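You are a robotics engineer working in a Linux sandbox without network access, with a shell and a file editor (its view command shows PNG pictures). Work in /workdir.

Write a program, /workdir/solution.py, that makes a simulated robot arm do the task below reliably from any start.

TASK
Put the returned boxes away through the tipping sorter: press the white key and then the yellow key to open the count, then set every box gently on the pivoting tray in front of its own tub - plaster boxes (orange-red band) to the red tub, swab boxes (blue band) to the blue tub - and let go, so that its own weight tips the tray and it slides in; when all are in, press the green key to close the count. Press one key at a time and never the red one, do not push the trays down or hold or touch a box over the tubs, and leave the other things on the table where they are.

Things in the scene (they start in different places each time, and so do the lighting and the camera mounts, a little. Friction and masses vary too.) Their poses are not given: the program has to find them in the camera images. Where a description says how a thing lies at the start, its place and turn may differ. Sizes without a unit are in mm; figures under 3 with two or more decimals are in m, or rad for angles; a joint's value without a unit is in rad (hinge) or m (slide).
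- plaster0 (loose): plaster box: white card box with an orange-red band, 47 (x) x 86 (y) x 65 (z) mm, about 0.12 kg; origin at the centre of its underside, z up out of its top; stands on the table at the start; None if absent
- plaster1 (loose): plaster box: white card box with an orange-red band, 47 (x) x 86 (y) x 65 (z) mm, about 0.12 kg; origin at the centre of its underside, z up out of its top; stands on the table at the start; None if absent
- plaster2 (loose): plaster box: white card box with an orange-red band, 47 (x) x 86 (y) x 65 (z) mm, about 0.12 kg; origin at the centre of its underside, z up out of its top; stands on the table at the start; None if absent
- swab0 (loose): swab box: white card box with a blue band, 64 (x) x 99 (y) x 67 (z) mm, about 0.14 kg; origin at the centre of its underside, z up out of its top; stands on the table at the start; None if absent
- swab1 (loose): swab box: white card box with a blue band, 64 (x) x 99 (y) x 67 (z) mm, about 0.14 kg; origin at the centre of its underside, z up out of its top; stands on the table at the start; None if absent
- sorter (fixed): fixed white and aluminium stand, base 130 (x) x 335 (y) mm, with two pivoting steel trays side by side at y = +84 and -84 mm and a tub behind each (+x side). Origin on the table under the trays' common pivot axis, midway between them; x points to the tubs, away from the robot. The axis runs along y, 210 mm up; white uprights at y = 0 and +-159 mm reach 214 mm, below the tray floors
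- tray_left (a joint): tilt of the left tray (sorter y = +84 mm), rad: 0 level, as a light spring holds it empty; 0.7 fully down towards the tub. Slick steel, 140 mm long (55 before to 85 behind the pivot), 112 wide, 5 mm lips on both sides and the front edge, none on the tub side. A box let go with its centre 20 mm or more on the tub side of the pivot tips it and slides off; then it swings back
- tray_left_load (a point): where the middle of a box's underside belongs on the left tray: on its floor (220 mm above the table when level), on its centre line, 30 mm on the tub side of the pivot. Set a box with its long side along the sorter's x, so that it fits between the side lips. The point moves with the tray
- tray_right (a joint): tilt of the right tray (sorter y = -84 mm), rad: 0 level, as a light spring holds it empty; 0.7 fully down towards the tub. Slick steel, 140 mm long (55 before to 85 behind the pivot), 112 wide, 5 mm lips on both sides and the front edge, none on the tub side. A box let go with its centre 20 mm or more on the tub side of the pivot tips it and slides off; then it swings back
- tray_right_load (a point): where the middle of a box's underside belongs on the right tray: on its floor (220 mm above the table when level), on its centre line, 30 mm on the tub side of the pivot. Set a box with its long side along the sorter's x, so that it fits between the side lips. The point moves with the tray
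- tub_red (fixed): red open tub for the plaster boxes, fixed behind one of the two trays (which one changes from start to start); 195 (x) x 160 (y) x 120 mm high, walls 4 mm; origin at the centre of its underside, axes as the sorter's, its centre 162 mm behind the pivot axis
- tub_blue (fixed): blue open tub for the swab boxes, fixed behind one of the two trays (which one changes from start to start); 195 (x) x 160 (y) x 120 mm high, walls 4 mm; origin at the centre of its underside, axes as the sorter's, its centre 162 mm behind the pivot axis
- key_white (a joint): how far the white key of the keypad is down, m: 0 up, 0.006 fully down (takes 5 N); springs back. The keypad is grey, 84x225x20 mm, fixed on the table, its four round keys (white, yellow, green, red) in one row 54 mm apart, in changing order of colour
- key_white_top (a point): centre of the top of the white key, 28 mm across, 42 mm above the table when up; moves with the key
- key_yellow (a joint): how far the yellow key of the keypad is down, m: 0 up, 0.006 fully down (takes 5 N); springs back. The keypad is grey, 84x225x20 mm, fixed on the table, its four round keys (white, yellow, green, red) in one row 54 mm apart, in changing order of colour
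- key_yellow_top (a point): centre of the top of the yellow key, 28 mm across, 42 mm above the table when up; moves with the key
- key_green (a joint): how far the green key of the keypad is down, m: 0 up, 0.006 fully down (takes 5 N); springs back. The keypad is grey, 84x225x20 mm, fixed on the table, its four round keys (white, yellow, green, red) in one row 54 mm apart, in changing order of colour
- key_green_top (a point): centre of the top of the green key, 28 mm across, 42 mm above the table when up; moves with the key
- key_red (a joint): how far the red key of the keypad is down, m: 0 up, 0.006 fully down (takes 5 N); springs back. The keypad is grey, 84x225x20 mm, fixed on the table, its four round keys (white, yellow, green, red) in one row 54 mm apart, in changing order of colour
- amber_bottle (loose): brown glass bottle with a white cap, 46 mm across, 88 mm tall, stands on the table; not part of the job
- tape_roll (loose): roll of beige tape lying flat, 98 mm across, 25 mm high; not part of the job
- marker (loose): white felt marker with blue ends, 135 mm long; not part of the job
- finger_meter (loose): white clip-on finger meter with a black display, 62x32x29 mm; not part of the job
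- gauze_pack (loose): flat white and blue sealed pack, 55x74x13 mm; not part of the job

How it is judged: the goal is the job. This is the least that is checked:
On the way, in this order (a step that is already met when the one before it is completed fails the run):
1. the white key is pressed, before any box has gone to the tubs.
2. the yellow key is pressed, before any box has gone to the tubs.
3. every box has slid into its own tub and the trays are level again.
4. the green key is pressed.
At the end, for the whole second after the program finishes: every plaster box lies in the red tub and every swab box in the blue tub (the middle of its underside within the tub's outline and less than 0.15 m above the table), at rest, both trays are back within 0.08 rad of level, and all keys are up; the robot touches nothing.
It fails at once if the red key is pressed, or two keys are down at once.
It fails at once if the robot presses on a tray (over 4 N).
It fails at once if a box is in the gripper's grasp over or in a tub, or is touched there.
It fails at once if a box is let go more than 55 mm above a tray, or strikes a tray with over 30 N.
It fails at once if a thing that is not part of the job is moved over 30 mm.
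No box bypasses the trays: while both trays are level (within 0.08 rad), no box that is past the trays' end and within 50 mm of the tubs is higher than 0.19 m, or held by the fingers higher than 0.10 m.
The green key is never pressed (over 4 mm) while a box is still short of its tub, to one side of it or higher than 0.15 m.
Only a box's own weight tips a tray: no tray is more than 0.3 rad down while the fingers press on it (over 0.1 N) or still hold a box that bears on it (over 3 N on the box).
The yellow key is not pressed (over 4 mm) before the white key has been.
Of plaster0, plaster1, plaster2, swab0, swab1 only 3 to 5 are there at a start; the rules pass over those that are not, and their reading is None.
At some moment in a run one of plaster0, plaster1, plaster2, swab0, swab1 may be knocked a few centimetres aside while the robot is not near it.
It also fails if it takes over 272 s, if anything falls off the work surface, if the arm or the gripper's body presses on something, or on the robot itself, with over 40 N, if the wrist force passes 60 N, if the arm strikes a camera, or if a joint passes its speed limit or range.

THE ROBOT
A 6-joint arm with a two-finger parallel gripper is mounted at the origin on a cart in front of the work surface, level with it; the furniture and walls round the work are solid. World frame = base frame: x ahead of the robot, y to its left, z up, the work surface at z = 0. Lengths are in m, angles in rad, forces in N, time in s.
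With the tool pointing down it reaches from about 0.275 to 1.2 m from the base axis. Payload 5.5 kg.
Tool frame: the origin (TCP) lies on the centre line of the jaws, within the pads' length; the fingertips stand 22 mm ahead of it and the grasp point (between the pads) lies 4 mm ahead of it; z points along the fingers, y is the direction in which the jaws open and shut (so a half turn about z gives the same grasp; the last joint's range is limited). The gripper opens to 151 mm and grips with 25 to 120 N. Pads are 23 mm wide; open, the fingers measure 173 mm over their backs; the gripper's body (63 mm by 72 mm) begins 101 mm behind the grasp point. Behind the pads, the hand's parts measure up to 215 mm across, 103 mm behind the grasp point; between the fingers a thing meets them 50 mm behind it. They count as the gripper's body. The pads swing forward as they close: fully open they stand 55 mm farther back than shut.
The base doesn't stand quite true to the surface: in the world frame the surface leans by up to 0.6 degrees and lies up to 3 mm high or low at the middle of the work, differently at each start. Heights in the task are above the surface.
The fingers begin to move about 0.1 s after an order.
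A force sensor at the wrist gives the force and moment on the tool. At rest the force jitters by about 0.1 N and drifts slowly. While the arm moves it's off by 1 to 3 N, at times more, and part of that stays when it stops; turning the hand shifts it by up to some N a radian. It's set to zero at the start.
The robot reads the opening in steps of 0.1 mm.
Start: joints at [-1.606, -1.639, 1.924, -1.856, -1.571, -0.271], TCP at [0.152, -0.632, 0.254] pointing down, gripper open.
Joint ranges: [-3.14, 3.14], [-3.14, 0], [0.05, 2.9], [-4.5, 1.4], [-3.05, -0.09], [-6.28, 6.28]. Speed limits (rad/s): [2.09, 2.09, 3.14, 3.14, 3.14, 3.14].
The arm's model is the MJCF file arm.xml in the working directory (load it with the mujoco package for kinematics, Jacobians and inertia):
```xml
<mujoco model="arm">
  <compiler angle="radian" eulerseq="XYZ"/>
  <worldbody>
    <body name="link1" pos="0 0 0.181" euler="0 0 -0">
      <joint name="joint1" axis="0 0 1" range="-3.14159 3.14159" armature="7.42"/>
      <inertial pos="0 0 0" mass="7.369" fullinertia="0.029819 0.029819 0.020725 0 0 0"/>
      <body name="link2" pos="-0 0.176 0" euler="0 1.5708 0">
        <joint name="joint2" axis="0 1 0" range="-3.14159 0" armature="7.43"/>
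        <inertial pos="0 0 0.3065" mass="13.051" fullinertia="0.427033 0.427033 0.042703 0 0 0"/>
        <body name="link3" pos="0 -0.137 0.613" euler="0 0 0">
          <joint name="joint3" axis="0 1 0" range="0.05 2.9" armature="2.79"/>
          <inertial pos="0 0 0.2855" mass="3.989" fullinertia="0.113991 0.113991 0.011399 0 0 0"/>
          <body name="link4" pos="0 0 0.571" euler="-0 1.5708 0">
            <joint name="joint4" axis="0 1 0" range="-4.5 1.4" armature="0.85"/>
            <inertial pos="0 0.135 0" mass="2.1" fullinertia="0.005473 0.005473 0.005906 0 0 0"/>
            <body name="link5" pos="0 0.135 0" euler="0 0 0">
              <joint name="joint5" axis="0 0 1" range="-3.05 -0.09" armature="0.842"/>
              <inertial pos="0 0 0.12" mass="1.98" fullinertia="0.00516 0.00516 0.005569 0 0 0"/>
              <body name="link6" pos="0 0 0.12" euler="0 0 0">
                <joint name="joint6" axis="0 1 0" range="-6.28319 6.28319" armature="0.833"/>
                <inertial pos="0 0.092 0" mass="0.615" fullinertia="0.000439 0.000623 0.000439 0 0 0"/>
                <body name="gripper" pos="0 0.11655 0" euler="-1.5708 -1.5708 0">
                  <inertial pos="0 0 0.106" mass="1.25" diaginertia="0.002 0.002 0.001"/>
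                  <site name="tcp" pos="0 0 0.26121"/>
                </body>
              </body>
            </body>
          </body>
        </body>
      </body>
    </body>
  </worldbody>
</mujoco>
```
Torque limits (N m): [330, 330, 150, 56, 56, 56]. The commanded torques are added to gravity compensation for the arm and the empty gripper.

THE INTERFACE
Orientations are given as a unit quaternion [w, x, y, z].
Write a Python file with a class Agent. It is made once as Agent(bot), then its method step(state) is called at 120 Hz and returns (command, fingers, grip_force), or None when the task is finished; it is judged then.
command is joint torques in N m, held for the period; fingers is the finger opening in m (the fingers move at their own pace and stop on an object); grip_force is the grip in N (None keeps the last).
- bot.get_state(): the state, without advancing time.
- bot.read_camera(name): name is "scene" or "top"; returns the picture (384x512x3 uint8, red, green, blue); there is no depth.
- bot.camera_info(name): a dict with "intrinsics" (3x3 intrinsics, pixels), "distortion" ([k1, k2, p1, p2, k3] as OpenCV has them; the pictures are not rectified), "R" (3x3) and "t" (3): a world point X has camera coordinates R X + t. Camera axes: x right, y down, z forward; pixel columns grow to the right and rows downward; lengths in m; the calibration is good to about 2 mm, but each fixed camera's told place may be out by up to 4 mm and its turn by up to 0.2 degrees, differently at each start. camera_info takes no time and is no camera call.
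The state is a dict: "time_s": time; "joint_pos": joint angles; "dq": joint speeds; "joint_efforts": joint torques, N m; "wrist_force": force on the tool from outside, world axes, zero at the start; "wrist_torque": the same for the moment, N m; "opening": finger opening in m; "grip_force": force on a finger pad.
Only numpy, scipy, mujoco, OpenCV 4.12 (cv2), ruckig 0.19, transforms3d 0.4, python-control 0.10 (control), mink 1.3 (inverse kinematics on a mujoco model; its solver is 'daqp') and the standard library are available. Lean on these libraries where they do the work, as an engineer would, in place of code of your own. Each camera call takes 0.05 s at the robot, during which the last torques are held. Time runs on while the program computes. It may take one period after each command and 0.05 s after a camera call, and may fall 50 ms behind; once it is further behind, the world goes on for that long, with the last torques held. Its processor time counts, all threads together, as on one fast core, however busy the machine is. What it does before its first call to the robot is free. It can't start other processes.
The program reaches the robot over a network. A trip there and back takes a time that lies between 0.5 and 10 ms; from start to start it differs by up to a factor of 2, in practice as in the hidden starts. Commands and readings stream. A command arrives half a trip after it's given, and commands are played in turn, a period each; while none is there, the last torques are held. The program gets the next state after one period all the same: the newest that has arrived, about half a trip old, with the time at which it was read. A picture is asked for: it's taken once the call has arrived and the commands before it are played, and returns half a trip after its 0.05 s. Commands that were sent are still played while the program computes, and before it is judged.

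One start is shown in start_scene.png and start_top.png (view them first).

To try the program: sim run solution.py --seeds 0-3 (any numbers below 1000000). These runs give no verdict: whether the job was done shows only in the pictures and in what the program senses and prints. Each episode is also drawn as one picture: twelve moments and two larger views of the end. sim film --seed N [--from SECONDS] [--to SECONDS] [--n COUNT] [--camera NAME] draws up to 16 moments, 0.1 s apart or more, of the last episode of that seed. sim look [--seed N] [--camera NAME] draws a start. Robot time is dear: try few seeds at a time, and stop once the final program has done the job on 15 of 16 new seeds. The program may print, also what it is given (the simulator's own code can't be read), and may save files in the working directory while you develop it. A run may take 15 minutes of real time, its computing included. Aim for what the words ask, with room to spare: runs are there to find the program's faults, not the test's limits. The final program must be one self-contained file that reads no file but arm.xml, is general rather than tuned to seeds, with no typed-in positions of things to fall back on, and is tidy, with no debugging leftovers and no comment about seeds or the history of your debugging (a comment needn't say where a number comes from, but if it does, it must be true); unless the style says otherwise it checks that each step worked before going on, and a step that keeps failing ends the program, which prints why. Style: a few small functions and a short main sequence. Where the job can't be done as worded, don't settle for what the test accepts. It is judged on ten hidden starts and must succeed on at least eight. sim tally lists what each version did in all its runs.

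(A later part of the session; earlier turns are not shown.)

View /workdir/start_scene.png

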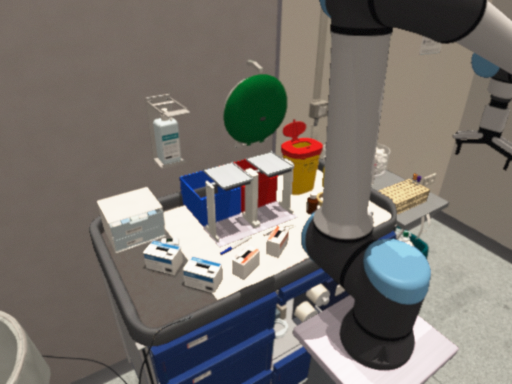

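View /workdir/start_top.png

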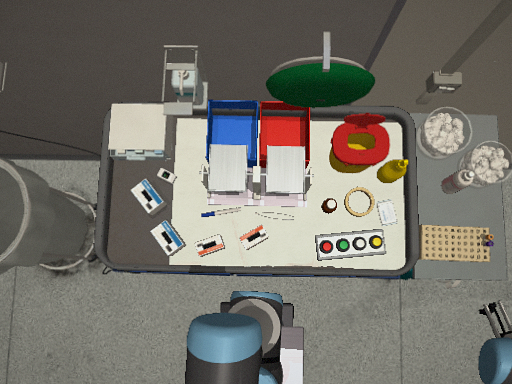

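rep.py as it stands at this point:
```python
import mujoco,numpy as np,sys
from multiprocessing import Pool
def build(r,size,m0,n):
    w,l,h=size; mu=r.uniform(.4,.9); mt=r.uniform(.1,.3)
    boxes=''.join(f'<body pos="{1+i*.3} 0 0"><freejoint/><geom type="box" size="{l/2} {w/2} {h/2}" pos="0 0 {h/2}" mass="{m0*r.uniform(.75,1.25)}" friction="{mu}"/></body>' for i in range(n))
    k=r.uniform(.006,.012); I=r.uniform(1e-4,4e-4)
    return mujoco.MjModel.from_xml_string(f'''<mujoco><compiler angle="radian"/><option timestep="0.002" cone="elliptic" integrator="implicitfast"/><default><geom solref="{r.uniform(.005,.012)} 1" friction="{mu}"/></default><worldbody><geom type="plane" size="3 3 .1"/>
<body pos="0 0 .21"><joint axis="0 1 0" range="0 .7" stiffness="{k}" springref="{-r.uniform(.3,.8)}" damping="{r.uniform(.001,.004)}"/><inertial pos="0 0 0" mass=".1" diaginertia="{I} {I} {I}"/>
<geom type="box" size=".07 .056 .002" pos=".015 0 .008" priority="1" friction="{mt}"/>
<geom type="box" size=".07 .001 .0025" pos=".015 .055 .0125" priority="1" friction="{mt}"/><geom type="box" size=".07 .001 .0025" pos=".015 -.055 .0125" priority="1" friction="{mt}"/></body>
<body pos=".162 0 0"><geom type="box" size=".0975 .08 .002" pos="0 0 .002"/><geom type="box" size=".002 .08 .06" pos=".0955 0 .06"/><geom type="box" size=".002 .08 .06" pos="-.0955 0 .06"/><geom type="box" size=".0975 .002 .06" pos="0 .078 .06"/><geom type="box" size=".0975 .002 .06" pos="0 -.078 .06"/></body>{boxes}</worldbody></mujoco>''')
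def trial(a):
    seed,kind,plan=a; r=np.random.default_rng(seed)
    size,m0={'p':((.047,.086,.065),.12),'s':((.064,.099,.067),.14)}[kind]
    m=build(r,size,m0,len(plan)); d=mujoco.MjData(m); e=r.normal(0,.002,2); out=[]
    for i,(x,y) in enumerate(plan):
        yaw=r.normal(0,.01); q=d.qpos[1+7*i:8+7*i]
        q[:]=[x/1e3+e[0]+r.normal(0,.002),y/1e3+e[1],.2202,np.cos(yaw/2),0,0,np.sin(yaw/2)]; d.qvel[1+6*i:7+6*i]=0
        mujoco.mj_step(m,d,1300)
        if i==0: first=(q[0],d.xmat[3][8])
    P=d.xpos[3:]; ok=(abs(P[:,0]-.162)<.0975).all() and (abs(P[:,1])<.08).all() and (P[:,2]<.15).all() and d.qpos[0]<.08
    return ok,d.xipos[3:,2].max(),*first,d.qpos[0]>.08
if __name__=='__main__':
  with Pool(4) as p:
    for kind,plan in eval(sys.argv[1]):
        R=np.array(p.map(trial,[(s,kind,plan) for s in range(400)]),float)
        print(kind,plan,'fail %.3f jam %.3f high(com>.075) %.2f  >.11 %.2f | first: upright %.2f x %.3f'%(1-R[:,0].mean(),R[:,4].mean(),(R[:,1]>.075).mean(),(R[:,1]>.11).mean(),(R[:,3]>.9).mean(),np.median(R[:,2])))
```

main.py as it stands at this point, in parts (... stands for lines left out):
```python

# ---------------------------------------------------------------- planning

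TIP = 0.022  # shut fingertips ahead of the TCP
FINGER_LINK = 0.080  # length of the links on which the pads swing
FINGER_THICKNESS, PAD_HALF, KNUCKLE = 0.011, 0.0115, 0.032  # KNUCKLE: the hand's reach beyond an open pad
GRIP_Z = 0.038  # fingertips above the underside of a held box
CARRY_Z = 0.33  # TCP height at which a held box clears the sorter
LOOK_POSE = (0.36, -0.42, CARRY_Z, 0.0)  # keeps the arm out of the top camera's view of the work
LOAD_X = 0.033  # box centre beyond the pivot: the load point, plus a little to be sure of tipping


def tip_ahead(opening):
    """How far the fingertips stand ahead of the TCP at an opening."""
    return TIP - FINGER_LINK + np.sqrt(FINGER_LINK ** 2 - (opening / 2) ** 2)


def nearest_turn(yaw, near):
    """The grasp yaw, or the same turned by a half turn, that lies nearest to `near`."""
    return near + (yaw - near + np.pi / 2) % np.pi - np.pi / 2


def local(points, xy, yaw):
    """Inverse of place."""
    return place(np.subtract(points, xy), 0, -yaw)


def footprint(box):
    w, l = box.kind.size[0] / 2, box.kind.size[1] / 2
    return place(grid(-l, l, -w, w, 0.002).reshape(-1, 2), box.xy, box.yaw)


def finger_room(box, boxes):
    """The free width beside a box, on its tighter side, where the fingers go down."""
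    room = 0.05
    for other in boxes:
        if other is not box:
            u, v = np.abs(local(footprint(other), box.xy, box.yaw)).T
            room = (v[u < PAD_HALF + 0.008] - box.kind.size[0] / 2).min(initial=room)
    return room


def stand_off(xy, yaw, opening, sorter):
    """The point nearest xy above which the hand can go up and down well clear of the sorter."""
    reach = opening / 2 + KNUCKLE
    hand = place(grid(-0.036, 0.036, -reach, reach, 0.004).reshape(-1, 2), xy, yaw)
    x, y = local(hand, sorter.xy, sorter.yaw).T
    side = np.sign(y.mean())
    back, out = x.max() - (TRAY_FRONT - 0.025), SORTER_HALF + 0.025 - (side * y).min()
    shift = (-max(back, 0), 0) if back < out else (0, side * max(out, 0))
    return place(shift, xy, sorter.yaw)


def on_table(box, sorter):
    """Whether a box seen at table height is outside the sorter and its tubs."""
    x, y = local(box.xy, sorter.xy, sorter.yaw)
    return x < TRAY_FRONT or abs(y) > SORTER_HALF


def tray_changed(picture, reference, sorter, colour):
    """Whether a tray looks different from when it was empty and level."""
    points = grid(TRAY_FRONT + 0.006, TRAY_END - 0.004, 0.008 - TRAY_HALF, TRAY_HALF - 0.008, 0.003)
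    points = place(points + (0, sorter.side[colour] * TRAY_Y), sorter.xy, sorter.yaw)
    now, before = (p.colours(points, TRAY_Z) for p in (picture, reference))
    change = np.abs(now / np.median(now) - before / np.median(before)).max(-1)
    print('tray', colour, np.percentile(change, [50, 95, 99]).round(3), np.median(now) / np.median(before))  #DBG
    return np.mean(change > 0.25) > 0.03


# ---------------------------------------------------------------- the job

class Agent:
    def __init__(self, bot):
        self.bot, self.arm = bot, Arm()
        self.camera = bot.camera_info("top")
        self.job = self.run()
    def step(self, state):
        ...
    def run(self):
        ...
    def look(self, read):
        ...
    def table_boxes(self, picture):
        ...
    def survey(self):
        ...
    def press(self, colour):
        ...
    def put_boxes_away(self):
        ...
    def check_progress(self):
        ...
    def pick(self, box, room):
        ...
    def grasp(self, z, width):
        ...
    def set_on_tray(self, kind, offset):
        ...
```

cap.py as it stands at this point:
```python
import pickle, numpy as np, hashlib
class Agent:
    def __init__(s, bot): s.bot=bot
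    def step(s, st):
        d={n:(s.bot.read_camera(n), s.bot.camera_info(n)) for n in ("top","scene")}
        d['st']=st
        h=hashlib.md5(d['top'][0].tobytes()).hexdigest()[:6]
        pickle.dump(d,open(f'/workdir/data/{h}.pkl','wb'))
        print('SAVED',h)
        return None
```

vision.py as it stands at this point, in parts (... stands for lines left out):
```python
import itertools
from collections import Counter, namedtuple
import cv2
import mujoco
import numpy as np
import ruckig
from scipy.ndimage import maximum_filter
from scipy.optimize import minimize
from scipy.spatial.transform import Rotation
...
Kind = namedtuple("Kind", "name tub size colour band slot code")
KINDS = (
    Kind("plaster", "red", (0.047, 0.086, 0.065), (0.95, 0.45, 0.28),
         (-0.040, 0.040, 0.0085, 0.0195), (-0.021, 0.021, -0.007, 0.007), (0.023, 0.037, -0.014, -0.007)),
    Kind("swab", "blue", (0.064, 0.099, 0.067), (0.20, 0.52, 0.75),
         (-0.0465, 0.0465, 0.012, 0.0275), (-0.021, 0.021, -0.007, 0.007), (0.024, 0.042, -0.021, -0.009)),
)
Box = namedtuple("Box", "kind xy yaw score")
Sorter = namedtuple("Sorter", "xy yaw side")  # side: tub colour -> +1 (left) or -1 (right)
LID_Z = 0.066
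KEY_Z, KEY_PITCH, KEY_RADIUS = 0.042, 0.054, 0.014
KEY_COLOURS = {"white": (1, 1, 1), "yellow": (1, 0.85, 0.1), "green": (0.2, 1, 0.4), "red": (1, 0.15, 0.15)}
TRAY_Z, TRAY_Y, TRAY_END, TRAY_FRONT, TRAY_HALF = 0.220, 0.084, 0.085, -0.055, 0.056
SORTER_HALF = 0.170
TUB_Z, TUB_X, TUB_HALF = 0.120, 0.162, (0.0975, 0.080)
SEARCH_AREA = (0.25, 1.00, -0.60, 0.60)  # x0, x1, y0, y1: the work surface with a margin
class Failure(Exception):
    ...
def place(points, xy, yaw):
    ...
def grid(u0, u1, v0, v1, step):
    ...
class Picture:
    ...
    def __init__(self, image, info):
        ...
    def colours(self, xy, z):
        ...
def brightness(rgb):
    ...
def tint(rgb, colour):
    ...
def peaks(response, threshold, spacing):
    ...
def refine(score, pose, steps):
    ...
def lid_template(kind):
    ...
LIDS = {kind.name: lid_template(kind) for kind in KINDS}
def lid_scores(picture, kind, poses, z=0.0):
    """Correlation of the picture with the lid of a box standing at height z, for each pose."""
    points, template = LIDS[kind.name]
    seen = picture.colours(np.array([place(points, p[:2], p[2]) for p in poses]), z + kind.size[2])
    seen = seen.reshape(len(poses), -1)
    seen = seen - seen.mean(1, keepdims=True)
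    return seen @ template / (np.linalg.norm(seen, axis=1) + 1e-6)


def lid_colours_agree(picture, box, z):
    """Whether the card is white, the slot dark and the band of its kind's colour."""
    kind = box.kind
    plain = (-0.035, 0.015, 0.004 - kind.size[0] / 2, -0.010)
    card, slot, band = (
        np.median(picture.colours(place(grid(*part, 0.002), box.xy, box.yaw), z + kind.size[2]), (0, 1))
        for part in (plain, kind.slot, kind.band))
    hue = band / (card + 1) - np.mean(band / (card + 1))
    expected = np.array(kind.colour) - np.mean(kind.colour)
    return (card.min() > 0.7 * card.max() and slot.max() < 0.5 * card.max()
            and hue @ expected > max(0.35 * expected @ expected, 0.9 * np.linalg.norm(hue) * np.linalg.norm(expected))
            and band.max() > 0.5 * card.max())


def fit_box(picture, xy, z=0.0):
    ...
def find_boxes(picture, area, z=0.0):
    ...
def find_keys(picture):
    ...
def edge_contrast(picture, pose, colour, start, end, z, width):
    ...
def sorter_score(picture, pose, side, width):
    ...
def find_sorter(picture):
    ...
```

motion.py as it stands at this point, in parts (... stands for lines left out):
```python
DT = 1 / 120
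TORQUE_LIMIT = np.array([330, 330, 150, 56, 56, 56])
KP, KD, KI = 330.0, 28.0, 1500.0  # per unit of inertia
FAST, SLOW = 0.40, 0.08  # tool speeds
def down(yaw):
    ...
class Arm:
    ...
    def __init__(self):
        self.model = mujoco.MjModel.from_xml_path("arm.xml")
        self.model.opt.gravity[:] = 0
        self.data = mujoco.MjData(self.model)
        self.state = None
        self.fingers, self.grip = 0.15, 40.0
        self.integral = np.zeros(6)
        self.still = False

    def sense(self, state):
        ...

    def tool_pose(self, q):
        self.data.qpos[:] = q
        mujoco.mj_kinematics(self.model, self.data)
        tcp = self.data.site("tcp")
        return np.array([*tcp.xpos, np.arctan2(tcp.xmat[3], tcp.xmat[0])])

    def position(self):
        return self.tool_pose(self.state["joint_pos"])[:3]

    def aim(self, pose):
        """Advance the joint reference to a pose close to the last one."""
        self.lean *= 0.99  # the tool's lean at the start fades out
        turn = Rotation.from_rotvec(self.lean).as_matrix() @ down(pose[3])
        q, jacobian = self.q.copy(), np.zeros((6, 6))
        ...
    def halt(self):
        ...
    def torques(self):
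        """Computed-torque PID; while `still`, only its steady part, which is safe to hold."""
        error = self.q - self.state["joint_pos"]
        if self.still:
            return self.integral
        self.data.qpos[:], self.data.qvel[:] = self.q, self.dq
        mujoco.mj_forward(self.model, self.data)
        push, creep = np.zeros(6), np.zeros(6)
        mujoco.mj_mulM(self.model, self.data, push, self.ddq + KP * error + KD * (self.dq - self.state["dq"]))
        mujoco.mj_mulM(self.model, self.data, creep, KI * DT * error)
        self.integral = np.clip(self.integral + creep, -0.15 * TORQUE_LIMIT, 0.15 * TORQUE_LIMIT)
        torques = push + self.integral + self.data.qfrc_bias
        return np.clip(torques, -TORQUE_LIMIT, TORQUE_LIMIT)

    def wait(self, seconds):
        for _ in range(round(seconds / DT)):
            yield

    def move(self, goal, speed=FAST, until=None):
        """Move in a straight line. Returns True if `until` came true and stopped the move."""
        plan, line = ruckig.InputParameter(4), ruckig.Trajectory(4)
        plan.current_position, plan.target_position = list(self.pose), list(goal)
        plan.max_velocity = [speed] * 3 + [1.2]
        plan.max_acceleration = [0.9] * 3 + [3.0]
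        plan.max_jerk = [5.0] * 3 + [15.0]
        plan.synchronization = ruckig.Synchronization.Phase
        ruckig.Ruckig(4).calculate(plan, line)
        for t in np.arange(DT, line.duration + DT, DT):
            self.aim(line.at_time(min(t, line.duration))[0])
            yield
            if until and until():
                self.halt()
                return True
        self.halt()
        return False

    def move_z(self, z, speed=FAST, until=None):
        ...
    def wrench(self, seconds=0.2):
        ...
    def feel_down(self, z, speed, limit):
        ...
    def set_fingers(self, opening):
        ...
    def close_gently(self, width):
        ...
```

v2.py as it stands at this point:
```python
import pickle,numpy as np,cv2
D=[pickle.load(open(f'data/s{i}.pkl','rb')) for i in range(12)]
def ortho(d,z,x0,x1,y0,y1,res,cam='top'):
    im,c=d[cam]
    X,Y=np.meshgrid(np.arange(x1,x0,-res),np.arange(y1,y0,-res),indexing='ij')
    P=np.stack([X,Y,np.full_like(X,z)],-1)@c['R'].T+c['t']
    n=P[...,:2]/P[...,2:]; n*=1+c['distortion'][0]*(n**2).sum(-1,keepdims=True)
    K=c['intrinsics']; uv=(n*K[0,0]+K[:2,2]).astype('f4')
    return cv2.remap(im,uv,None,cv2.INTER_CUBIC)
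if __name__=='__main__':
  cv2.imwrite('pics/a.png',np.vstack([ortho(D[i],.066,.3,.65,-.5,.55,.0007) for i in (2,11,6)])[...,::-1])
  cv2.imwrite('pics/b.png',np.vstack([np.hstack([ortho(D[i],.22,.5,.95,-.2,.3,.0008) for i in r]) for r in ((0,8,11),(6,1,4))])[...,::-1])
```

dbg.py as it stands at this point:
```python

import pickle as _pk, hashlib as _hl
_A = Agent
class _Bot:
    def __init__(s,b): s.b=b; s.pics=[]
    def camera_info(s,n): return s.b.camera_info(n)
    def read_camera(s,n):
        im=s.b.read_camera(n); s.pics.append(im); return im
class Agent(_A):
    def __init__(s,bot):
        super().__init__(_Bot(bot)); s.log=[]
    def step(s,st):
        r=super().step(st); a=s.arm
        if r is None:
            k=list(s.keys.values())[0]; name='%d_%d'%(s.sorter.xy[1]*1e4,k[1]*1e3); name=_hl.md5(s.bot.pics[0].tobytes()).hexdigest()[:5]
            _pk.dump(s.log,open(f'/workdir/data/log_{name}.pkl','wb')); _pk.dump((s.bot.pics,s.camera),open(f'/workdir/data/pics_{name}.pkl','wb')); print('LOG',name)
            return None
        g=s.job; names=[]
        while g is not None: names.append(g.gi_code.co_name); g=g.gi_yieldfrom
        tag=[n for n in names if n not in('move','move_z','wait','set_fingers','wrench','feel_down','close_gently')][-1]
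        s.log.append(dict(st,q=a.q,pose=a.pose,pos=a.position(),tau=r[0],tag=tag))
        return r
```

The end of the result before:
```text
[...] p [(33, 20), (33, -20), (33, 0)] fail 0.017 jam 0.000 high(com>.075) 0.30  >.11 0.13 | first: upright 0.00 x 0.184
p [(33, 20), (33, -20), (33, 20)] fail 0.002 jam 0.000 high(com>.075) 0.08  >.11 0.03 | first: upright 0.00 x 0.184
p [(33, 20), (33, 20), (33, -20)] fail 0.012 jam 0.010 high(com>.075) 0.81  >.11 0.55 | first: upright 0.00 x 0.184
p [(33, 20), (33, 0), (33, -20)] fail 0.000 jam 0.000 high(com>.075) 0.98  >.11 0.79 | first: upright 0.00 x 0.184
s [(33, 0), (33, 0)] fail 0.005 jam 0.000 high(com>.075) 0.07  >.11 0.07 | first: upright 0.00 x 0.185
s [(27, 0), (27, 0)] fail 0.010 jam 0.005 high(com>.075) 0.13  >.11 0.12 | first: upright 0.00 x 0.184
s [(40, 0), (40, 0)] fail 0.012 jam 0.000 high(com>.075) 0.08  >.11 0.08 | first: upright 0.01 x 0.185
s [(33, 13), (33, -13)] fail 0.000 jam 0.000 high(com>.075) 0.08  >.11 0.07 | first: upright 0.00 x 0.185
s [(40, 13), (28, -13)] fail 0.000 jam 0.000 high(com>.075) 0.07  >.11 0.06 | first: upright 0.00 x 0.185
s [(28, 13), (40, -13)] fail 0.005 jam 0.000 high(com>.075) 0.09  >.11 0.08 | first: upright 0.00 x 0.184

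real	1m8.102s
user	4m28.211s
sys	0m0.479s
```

```bash
cd /workdir; sed -i 's/mu=r.uniform(.4,.9); mt=r.uniform(.1,.3)/mu=r.uniform(.3,1.); mt=r.uniform(.03,.3)/; s/k=r.uniform(.006,.012); I=r.uniform(1e-4,4e-4)/k=r.uniform(.004,.02); I=r.uniform(.5e-4,6e-4)/; s/r.uniform(.001,.004)/r.uniform(.001,.012)/; s/-r.uniform(.3,.8)/-r.uniform(.1,.8)/;s/r.uniform(.005,.012)/r.uniform(.004,.015)/' rep.py
cat > rep2.py <<'E'
from rep import *
if __name__=='__main__':
  with Pool(4) as p:
    N=3000
    A=np.array(p.map(trial,[(s,'p',[(33,0)]) for s in range(N)]),float)
    c=np.where((A[:,0]>0)&(A[:,3]>.9)&(A[:,2]<.145))[0]; print(len(c),np.median(A[c,2]))
    B=np.array(p.map(trial,[(s,'s',[(33,0)]) for s in c]),float); print('swab on end',(abs(B[:,3])<.2).mean())
    c=c[:400]
    for kind,plan in [('p',[(33,0)]*3),('p',[(33,20),(33,-20),(33,0)]),('p',[(33,20),(33,-20),(33,20)]),('p',[(33,20),(33,-20),(33,-20)]),('p',[(33,23),(33,-23),(33,23)]),('p',[(33,15),(33,-15),(33,15)]),('p',[(33,20),(33,20),(33,-20)]),('s',[(33,0)]*2),('s',[(33,13),(33,-13)]),('s',[(33,16),(33,-16)])]:
        R=np.array(p.map(trial,[(s,kind,plan) for s in c]),float)
        print(kind,plan,'fail %.3f jam %.3f high(com>.075) %.2f  >.11 %.2f | first: upright %.2f x %.3f'%(1-R[:,0].mean(),R[:,4].mean(),(R[:,1]>.075).mean(),(R[:,1]>.11).mean(),(R[:,3]>.9).mean(),np.median(R[:,2])))
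E
time python rep2.py
```

```text
0 nan
numpy/_core/fromnumeric.py:3860: RuntimeWarning: Mean of empty slice.
  return _methods._mean(a, axis=axis, dtype=dtype,
numpy/_core/_methods.py:144: RuntimeWarning: invalid value encountered in scalar divide
  ret = ret.dtype.type(ret / rcount)
Traceback (most recent call last):
  File "/workdir/rep2.py", line 7, in <module>
    B=np.array(p.map(trial,[(s,'s',[(33,0)]) for s in c]),float); print('swab on end',(abs(B[:,3])<.2).mean())
                                                                                           ~^^^^^
IndexError: too many indices for array: array is 1-dimensional, but 2 were indexed

real	0m9.881s
user	0m38.312s
sys	0m0.297s
```

```bash
cd /workdir; sim film --seed 2 --from 37.0 --to 37.8 --n 9 --camera top; sim film --seed 3 --from 58.3 --to 59.4 --n 12 --camera nonsense; ls -t pics | head -3
```

```text
picture: /workdir/pics/part_2_2.png
part_2_2.png
film_18_6.png
film_18_5.png
refused: cameras: scene, top
```

View /workdir/pics/part_2_2.png

```bash
cd /workdir; sed -i 's|<geom type="box" size="{l/2} {w/2} {h/2}" pos="0 0 {h/2}" mass="{m0\*r.uniform(.75,1.25)}" friction="{mu}"/>|<inertial pos="0 0 {h*cz}" mass="{(mm:=m0*r.uniform(.75,1.25))}" diaginertia="{mm*ki*(w*w+h*h)/12} {mm*ki*(l*l+h*h)/12} {mm*ki*(w*w+l*l)/12}"/><geom type="box" size="{l/2} {w/2} {h/2}" pos="0 0 {h/2}" friction="{mu}"/>|; s/mt=r.uniform(.03,.3)/mt=r.uniform(.02,.3); cz=r.uniform(.3,.5); ki=r.uniform(.8,1.5)/; s/r.uniform(.001,.012)/r.uniform(.001,.03)/; s/mu=r.uniform(.3,1.)/mu=r.uniform(.2,1.)/' rep.py; sed -i 's/N=3000/N=8000/' rep2.py; time python rep2.py
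```

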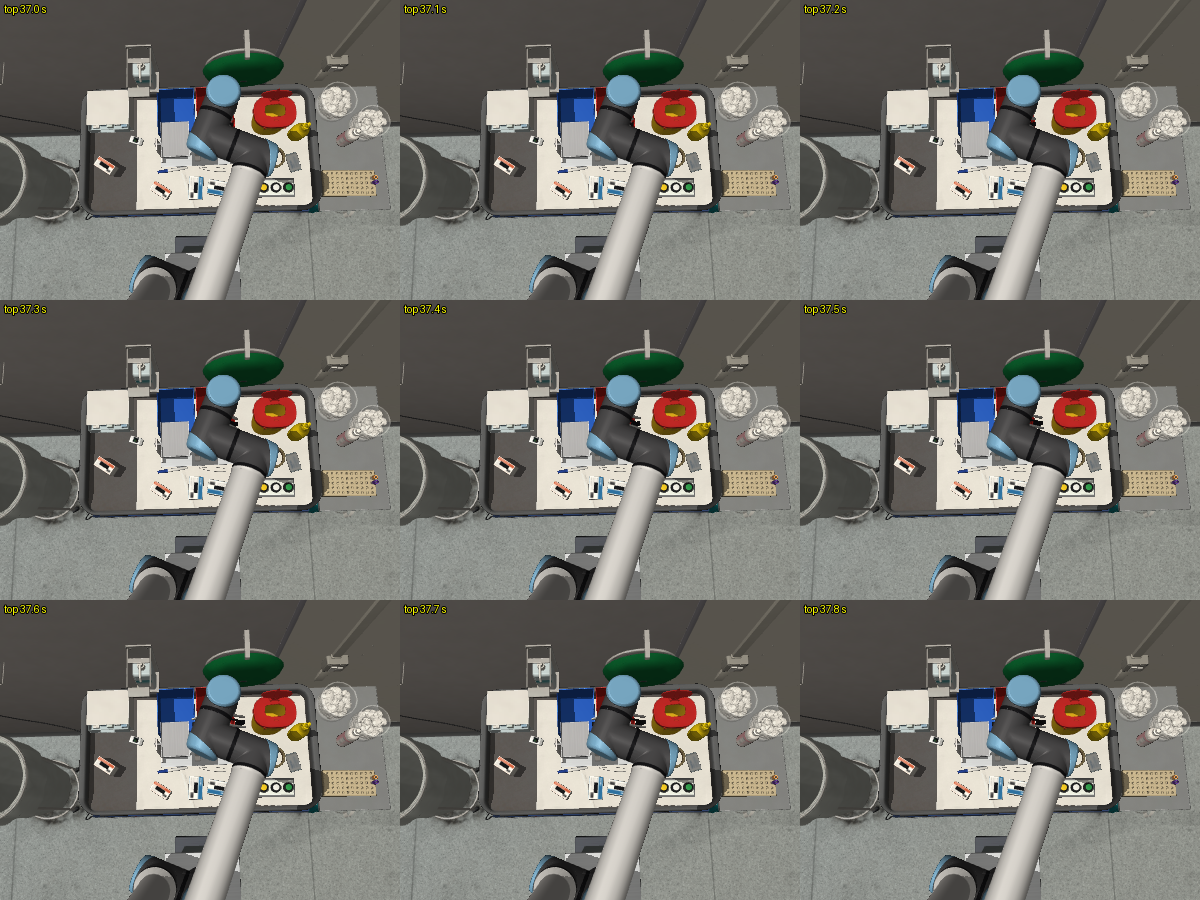

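```text
13 0.1123221525624682
swab on end 0.6153846153846154
p [(33, 0), (33, 0), (33, 0)] fail 0.385 jam 0.385 high(com>.075) 1.00  >.11 0.62 | first: upright 0.15 x 0.152
p [(33, 20), (33, -20), (33, 0)] fail 0.154 jam 0.154 high(com>.075) 0.69  >.11 0.46 | first: upright 0.15 x 0.152
p [(33, 20), (33, -20), (33, 20)] fail 0.154 jam 0.154 high(com>.075) 0.62  >.11 0.23 | first: upright 0.15 x 0.152
p [(33, 20), (33, -20), (33, -20)] fail 0.154 jam 0.154 high(com>.075) 0.62  >.11 0.15 | first: upright 0.15 x 0.152
p [(33, 23), (33, -23), (33, 23)] fail 0.154 jam 0.154 high(com>.075) 0.62  >.11 0.23 | first: upright 0.15 x 0.152
p [(33, 15), (33, -15), (33, 15)] fail 0.154 jam 0.154 high(com>.075) 0.69  >.11 0.46 | first: upright 0.15 x 0.152
p [(33, 20), (33, 20), (33, -20)] fail 0.385 jam 0.385 high(com>.075) 0.92  >.11 0.46 | first: upright 0.15 x 0.152
s [(33, 0), (33, 0)] fail 0.462 jam 0.462 high(com>.075) 0.69  >.11 0.46 | first: upright 0.00 x 0.160
s [(33, 13), (33, -13)] fail 0.462 jam 0.462 high(com>.075) 0.69  >.11 0.46 | first: upright 0.00 x 0.160
s [(33, 16), (33, -16)] fail 0.462 jam 0.462 high(com>.075) 0.69  >.11 0.46 | first: upright 0.00 x 0.160

real	0m28.756s
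user	1m50.451s
sys	0m0.568s
```

```bash
cd /workdir; python - <<'E'
s=open('main.py').read()
a=s.index('def footprint'); b=s.index('def stand_off')
s=s[:a]+'''def finger_room(box, boxes, keys):
    """The free width beside a box, on its tighter side, where the fingers go down."""
    things = [(key, 0.0, KEY_RADIUS, KEY_RADIUS) for key in keys.values()]
    things += [(b.xy, b.yaw, b.kind.size[1] / 2, b.kind.size[0] / 2) for b in boxes if b is not box]
    points = np.vstack([place(grid(-l, l, -w, w, 0.002).reshape(-1, 2), xy, yaw) for xy, yaw, l, w in things])
    u, v = np.abs(local(points, box.xy, box.yaw)).T
    return (v[u < PAD_HALF + 0.006] - box.kind.size[0] / 2).min(initial=0.05)


'''+s[b:]
s=s.replace('''def on_table(''','''def first_place(box, first_seen):
    """Where a box stood at the start: the nearest of the boxes of its kind seen then."""
    return min((b for b in first_seen if b.kind is box.kind), key=lambda b: np.linalg.norm(b.xy - box.xy), default=box)


def on_table(''')
s=s.replace('''LOAD_X = 0.033  # box centre beyond the pivot: the load point, plus a little to be sure of tipping
''','''LOAD_X = 0.032  # box centre beyond the pivot: the load point, plus a little to be sure of tipping
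LIP_GAP = 0.012  # between a box and the nearer side of its tray
''')
a=s.index('class Agent')
s=s[:a]+'''class Agent:
    def __init__(self, bot):
        self.bot, self.arm = bot, Arm()
        self.camera = bot.camera_info("top")
        self.job = self.run()

    def step(self, state):
        self.arm.sense(state)
        try:
            next(self.job)
        except StopIteration:
            return None
        return self.arm.torques(), self.arm.fingers, GRIP_FORCE

    def run(self):
        try:
            yield from self.survey()
            yield from self.press("white")
            yield from self.press("yellow")
            yield from self.put_boxes_away()
            yield from self.press("green")
            print("Done: all boxes are put away and the count is closed.")
        except Failure as failure:
            print("Stopped:", failure)
        yield from self.arm.rest()

    def take_picture(self):
        return Picture(self.bot.read_camera("top"), self.camera)

    def look(self):
        """With the arm out of the way, take a picture; return it and the boxes on the table."""
        yield from self.arm.move_z(CARRY_Z)
        yield from self.arm.move(LOOK_POSE)
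        yield from self.arm.rest()
        picture = self.take_picture()
        return picture, find_boxes(picture, self.sorter)

    def survey(self):
        """Find the keys, the sorter and the boxes."""
        for _ in range(3):
            picture = self.take_picture()
            self.keys, self.sorter = find_keys(picture), find_sorter(picture)
            if self.keys and self.sorter:
                break
            yield from self.arm.rest()
        else:
            raise Failure("cannot find the " + ("sorter" if self.keys else "keypad"))
        self.first_seen = find_boxes(picture, self.sorter)
        self.reference, boxes = yield from self.look()
        self.to_do = tally(self.first_seen) | tally(boxes)
        if not 3 <= self.to_do.total() <= 5:
            raise Failure(f"saw {self.to_do.total()} boxes where there should be 3 to 5")

    def press(self, colour):
        """Press a key with the shut fingertips, checking by its stroke that it went fully down."""
        arm, top = self.arm, KEY_Z + TIP
        arm.fingers = 0.0
        for shift in ((0, 0), (0.005, 0), (-0.005, 0)):
            yield from arm.move([*(self.keys[colour] + shift), 0.2, 0.0])
            yield from arm.set_fingers(0.0)
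            yield from arm.move_z(top + 0.012, 0.2)
            free = (yield from arm.wrench())[0, 2]
            yield from arm.feel_down(top - 0.012, 0.008, free + 0.9)
            touched = arm.height()
            bottomed = yield from arm.feel_down(top - 0.020, 0.008, free + 8)
            stroke = touched - arm.height()
            print('key', colour, round(touched - top, 4), round(stroke, 4), bottomed)  #DBG
            yield from arm.wait(0.2)
            yield from arm.move_z(0.2, 0.2)
            if bottomed and stroke > 0.0045:
                return
        raise Failure(f"the {colour} key does not go down")

    def put_boxes_away(self):
        """Take the box with the most room first, looking afresh each time as one may have been knocked."""
        misses = 0
        while boxes := (yield from self.check_progress()):
            if misses == 4:
                raise Failure("cannot get a good grasp of any remaining box")
            rooms = [finger_room(box, boxes, self.keys) for box in boxes]
            box, room = boxes[np.argmax(rooms)], max(rooms)
            if room < FINGER_THICKNESS + 0.010 and misses % 2 == 0 and (yield from self.separate(boxes)):
                misses += 1
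            elif (yield from self.pick(box, room, check_balance=misses == 0)):
                yield from self.set_on_tray(box.kind)
                self.to_do[box.kind.name] -= 1
                misses = 0
            else:
                misses += 1

    def check_progress(self):
        """The boxes on the table, once both trays are empty and level and no box is unaccounted for."""
        for _ in range(5):
            picture, boxes = yield from self.look()
            print('t=%.1f' % self.arm.state['time_s'], [(b.kind.name[0], *(b.xy * 1e3).round().astype(int).tolist(), round(float(b.yaw), 2), round(float(b.score), 2)) for b in boxes])  #DBG
            blocked = [tub for tub in self.sorter.side if tray_changed(picture, self.reference, self.sorter, tub)]
            if not blocked and tally(boxes) >= self.to_do:
                self.to_do = tally(boxes)
                return boxes
            yield from self.arm.wait(1.0)
        raise Failure(f"the tray of the {blocked[0]} tub is not empty and level" if blocked else
                      "a box that was on the table is no longer seen standing there")

    def pick(self, box, room, check_balance):
        """Lift a box by its long sides to carrying height. Returns whether it is held."""
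        width = box.kind.size[0]
        opening = width + np.clip(room - FINGER_THICKNESS, 0.010, 0.034)
        print('pick', box.kind.name, box.xy.round(3), 'room', round(room, 3))  #DBG
        yield from self.approach(box, nearest_turn(box.yaw, self.sorter.yaw), opening)
        held = yield from self.grasp(width, check_balance)
        if not held:
            yield from self.arm.set_fingers(opening)
        yield from self.withdraw(box, opening)
        return held

    def separate(self, boxes):
        """Take a knocked box by its ends and put it back where it stood. Returns False if none has moved."""
        box = max(boxes, key=lambda b: np.linalg.norm(first_place(b, self.first_seen).xy - b.xy))
        home, arm = first_place(box, self.first_seen), self.arm
        if np.linalg.norm(home.xy - box.xy) < 0.008:
            return False
        print("No room for the fingers between the boxes; moving the knocked one back.")
        length, opening = box.kind.size[1], box.kind.size[1] + 0.026
        yield from self.approach(box, nearest_turn(box.yaw + np.pi / 2, 0.0), opening)
        if (yield from self.grasp(length, check_balance=False)):
            yield from arm.move([*home.xy, arm.pose[2], nearest_turn(home.yaw + np.pi / 2, arm.pose[3])], 0.04)
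            free = (yield from arm.wrench())[0, 2]
            yield from arm.feel_down(arm.pose[2] - LIFT - 0.002, 0.008, free + 2)
        yield from arm.set_fingers(opening)
        yield from self.withdraw(box, opening)
        return True

    def approach(self, box, yaw, opening):
        """Bring the open fingertips just above a box, keeping the hand clear of the sorter."""
        arm, hover = self.arm, hover_height(box, opening)
        arm.fingers = opening
        yield from arm.move([*stand_off(box.xy, yaw, opening, self.sorter), CARRY_Z, yaw])
        yield from arm.move_z(hover)
        yield from arm.move([*box.xy, hover, yaw], SLOW)

    def withdraw(self, box, opening):
        """Rise from a box's place to carrying height, keeping the hand clear of the sorter."""
        arm, hover, yaw = self.arm, hover_height(box, opening), self.arm.pose[3]
        yield from arm.move_z(hover, SLOW)
        yield from arm.move([*stand_off(arm.pose[:2], yaw, opening, self.sorter), hover, yaw], SLOW)
        yield from arm.move_z(CARRY_Z)

    def grasp(self, span, check_balance):
        """Go down, grip, lift a little and weigh. Returns whether the box hangs well in the fingers.

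        The moment reading has a bias, so it is only asked to show a box that was knocked since the look.
        """
        arm, z = self.arm, GRIP_Z + tip_ahead(span)
        free = (yield from arm.wrench())[0, 2]
        if (yield from arm.feel_down(z, 0.025, free + 3)):
            print("A finger met something on the way down; looking again.")
            yield from arm.move_z(arm.pose[2] + 0.005, SLOW)
            return False
        empty = yield from arm.wrench(0.5)
        yield from arm.close_gently(span)
        if not arm.holds(span):
            print("The fingers did not close on the box's width; looking again.")
            return False
        yield from arm.move_z(z + LIFT, 0.02)
        force, moment = (yield from arm.wrench(0.5)) - empty
        weight, tipping = -force[2], abs(moment @ down(arm.pose[3])[:, 1])
        print('weight', round(weight, 2), 'offset', round(tipping / weight, 4), 'open', arm.state['opening'])  #DBG
        if weight > 0.4 and not (check_balance and tipping > 0.017 * weight):
            return True
        print("The box hangs off centre or did not come up; setting it down and looking again.")
        yield from arm.move_z(z, 0.01)
        return False

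    def set_on_tray(self, kind):
        """Lower the held box until it just touches its tray, and let go.

        Boxes go left and right of the tray's centre line in turn, so that they do not pile up in the tub.
        """
        arm, sorter, width = self.arm, self.sorter, kind.size[0]
        lane = (TRAY_HALF - LIP_GAP - width / 2) * (-1) ** self.to_do[kind.name]
        xy = place((LOAD_X, sorter.side[kind.tub] * TRAY_Y + lane), sorter.xy, sorter.yaw)
        level = TRAY_Z + GRIP_Z + tip_ahead(width)
        yield from arm.move([*xy, CARRY_Z, sorter.yaw])
        if not arm.holds(width):
            raise Failure("the box slipped out of the fingers")
        yield from arm.move_z(level + 0.010, SLOW)
        free = (yield from arm.wrench())[0, 2]
        if not (yield from arm.feel_down(level - 0.012, 0.004, free + 0.8)):
            raise Failure("the tray is not where it was seen")
        print('touch', round(arm.height() - level, 4))  #DBG
        yield from arm.set_fingers(0.13)
        yield from arm.wait(0.7)
        yield from arm.move_z(CARRY_Z, 0.2)
'''
# move the table filter and tray check to the vision part
a=s.index('def on_table'); b=s.index('# ---------------------------------------------------------------- the job')
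tray=s[s.index('def tray_changed'):b]
s=s[:a]+'''def tally(boxes):
    return Counter(box.kind.name for box in boxes)


'''+s[b:]
s=s.replace('''def nearest_turn''','''def hover_height(box, opening):
    """TCP height at which the open fingertips are just clear of a box's lid."""
    return box.kind.size[2] + 0.014 + tip_ahead(opening)


def nearest_turn''')
loc=s[s.index('def local('):s.index('def finger_room')]; s=s.replace(loc,'')
s=s.replace("CARRY_Z = 0.33","GRIP_FORCE = 40.0\nLIFT = 0.006  # how far a box is raised to be weighed\nCARRY_Z = 0.33")
open('main.py','w').write(s)

v=open('vision.py').read()
v=v.replace('def grid(',loc+'def grid(')
v=v.replace(', z=0.0)',')').replace('z + kind.size[2]','kind.size[2]').replace('poses, z)','poses)').replace('[p], z)','[p])').replace('box, z)','box)').replace('xy, z)\n        if box','xy)\n        if box').replace('z + LID_Z','LID_Z')
v=v.replace("the lid of a box standing at height z, for each pose","the lid of a standing box, for each pose")
v=v.replace('''def find_boxes(picture, area):
    """The boxes standing at height z within an area."""
    points = grid(*area, 0.003)''','''def find_boxes(picture, sorter):
    """The boxes standing on the table, outside the sorter and its tubs."""
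    points = grid(*SEARCH_AREA, 0.003)
    x, y = np.moveaxis(local(points, sorter.xy, sorter.yaw), -1, 0)
    outside = (x < TRAY_FRONT) | (np.abs(y) > SORTER_HALF)''').replace("& banded]","& banded & outside]")
tray=tray.replace("    print('tray', colour, np.percentile(change, [50, 95, 99]).round(3), np.median(now) / np.median(before))  #DBG\n","").replace('colour','tub').replace('p.tubs','p.colours')
v+='\n\n'+tray.rstrip()+'\n'
open('vision.py','w').write(v)

m=open('motion.py').read()
m=m.replace("        self.fingers, self.grip = 0.15, 40.0","        self.fingers = 0.15")
m=m.replace('''    def position(self):
        return self.tool_pose(self.state["joint_pos"])[:3]
''','''    def height(self):
        return self.tool_pose(self.state["joint_pos"])[2]

    def holds(self, span):
        return abs(self.state["opening"] - span) < 0.005 and self.state["grip_force"] > 10
''')
m=m.replace('''        """Computed-torque PID; while `still`, only its steady part, which is safe to hold."""
        error = self.q - self.state["joint_pos"]
        if self.still:
            return self.integral
''','''        """Computed-torque PID; when `still`, only its steady part."""
        if self.still:
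            return self.integral
        error = self.q - self.state["joint_pos"]
''')
m=m.replace('''    def move(self, goal''','''    def rest(self):
        """Settle, ending on torques that are safe to hold while the program is busy or over."""
        yield from self.wait(0.5)
        self.still = True
        yield
        self.still = False

    def move(self, goal''')
open('motion.py','w').write(m)
E
sed -i 's/pos=a.position()/pos=a.tool_pose(st["joint_pos"])[:3]/' dbg.py
sed -i 's/^i=.*//' cap.py; mkdir -p old; mv data/s*.pkl old/; sim run cap.py --seeds 100-129 | grep -c SAVED
cat > tv2.py <<'E'
import pickle,glob
from vision import *
out=[]; sc=[]; rooms=[]
exec(open('main.py').read().split('# ---------------------------------------------------------------- the job')[0])
for f in sorted(glob.glob('data/??????.pkl')):
    d=pickle.load(open(f,'rb')); p=Picture(*d['top']); S=find_sorter(p); K=find_keys(p)
    if not(S and K): print(f,'FAIL',S,K); continue
    B=find_boxes(p,S); sc+=[b.score for b in B]
    r=[finger_room(b,B,K) for b in B]; rooms.append(min(r))
    im=p.colours(grid(.33,.66,-.48,.5,.0022),.06).astype('u1').copy(); px=lambda q:((np.array(q)-(.33,-.48))/.0022)[...,::-1].round().astype('i4')
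    for b in B:
        w,l=b.kind.size[0]/2,b.kind.size[1]/2
        cv2.polylines(im,[px(place([(l,w),(l,-w),(-l,-w),(-l,w)],b.xy,b.yaw))],True,(255,0,255) if b.kind.name=='plaster' else (0,255,0))
    for n,k in K.items(): cv2.circle(im,tuple(px(k+(.045,0))),5,[255*c for c in KEY_COLOURS[n]],-1)
    out.append(im[::-1,::-1]); print(f,len(B),S.xy.round(3),round(S.yaw,2),round(sorter_score(p,np.r_[S.xy,S.yaw],S.side,.004),2))
print(np.sort(sc)[:8],np.sort(rooms).round(3))
while len(out)%4: out.append(out[0]*0)
cv2.imwrite('pics/a.png',np.vstack([np.hstack(out[i:i+4]) for i in range(0,len(out),4)])[...,::-1])
d=pickle.load(open('old/s0.pkl','rb'))
cv2.imwrite('pics/b.png',np.vstack([np.hstack([Picture(*d[c]).colours(grid(.28,.48,.1,.55,.0006),z)[::-1,::-1] for c in('top','scene')]) for z in (0,.02,.04)])[...,::-1])
E
python tv2.py
```

View /workdir/pics/a.png

View /workdir/pics/b.png

```text
30
data/01d29a.pkl 3 [0.6   0.025] -0.0 0.67
data/03b5d4.pkl 2 [ 0.598 -0.029] -0.01 0.62
data/0b6823.pkl 5 [ 0.592 -0.019] 0.02 0.65
data/13d1d4.pkl 3 [ 0.601 -0.029] 0.02 0.64
data/1a8436.pkl 5 [0.609 0.007] 0.03 0.6
data/22996f.pkl 3 [0.606 0.039] -0.05 0.65
data/2ec1ad.pkl 4 [0.599 0.014] -0.04 0.61
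data/3d784b.pkl 5 [0.602 0.023] -0.02 0.61
data/4297b7.pkl 3 [ 0.597 -0.016] -0.04 0.59
data/503d1b.pkl 2 [ 0.6   -0.015] -0.02 0.65
data/529172.pkl 5 [0.603 0.044] -0.03 0.65
data/599a08.pkl 3 [0.597 0.012] -0.01 0.62
data/67b9ff.pkl 4 [0.608 0.04 ] 0.03 0.67
data/840983.pkl 3 [0.6   0.011] 0.03 0.65
data/94a3b7.pkl 4 [0.603 0.004] 0.01 0.6
data/94ca0d.pkl 4 [0.603 0.066] -0.0 0.65
data/95c3ed.pkl 4 [0.596 0.024] -0.03 0.59
data/987b00.pkl 3 [ 0.604 -0.021] -0.04 0.64
data/9df7ef.pkl 4 [ 0.596 -0.008] 0.01 0.6
data/a6016f.pkl 3 [0.596 0.014] -0.0 0.61
data/c43edd.pkl 3 [0.6   0.046] -0.02 0.63
data/c976f8.pkl 5 [0.601 0.019] -0.05 0.62
data/d0824b.pkl 3 [0.599 0.033] -0.01 0.63
data/d89369.pkl 5 [ 0.603 -0.011] -0.01 0.61
data/def7ef.pkl 3 [ 0.601 -0.03 ] -0.01 0.58
data/e1e62b.pkl 4 [0.605 0.056] -0.0 0.65
data/ed5a25.pkl 4 [0.593 0.002] 0.01 0.57
data/f41376.pkl 4 [0.597 0.032] -0.05 0.66
data/f45bcb.pkl 4 [0.6   0.055] -0.04 0.65
data/febad4.pkl 5 [0.593 0.042] -0.01 0.67
[0.82041454 0.82819241 0.86329174 0.90507519 0.90664339 0.91244102
 0.91267532 0.91380626] [0.035 0.037 0.041 0.042 0.042 0.043 0.044 0.047 0.049 0.05  0.05  0.05
 0.05  0.05  0.05  0.05  0.05  0.05  0.05  0.05  0.05  0.05  0.05  0.05
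 0.05  0.05  0.05  0.05  0.05  0.05 ]
[ WARN:0@6.575] global loadsave.cpp:1063 imwrite_ Unsupported depth image for selected encoder is fallbacked to CV_8U.
```

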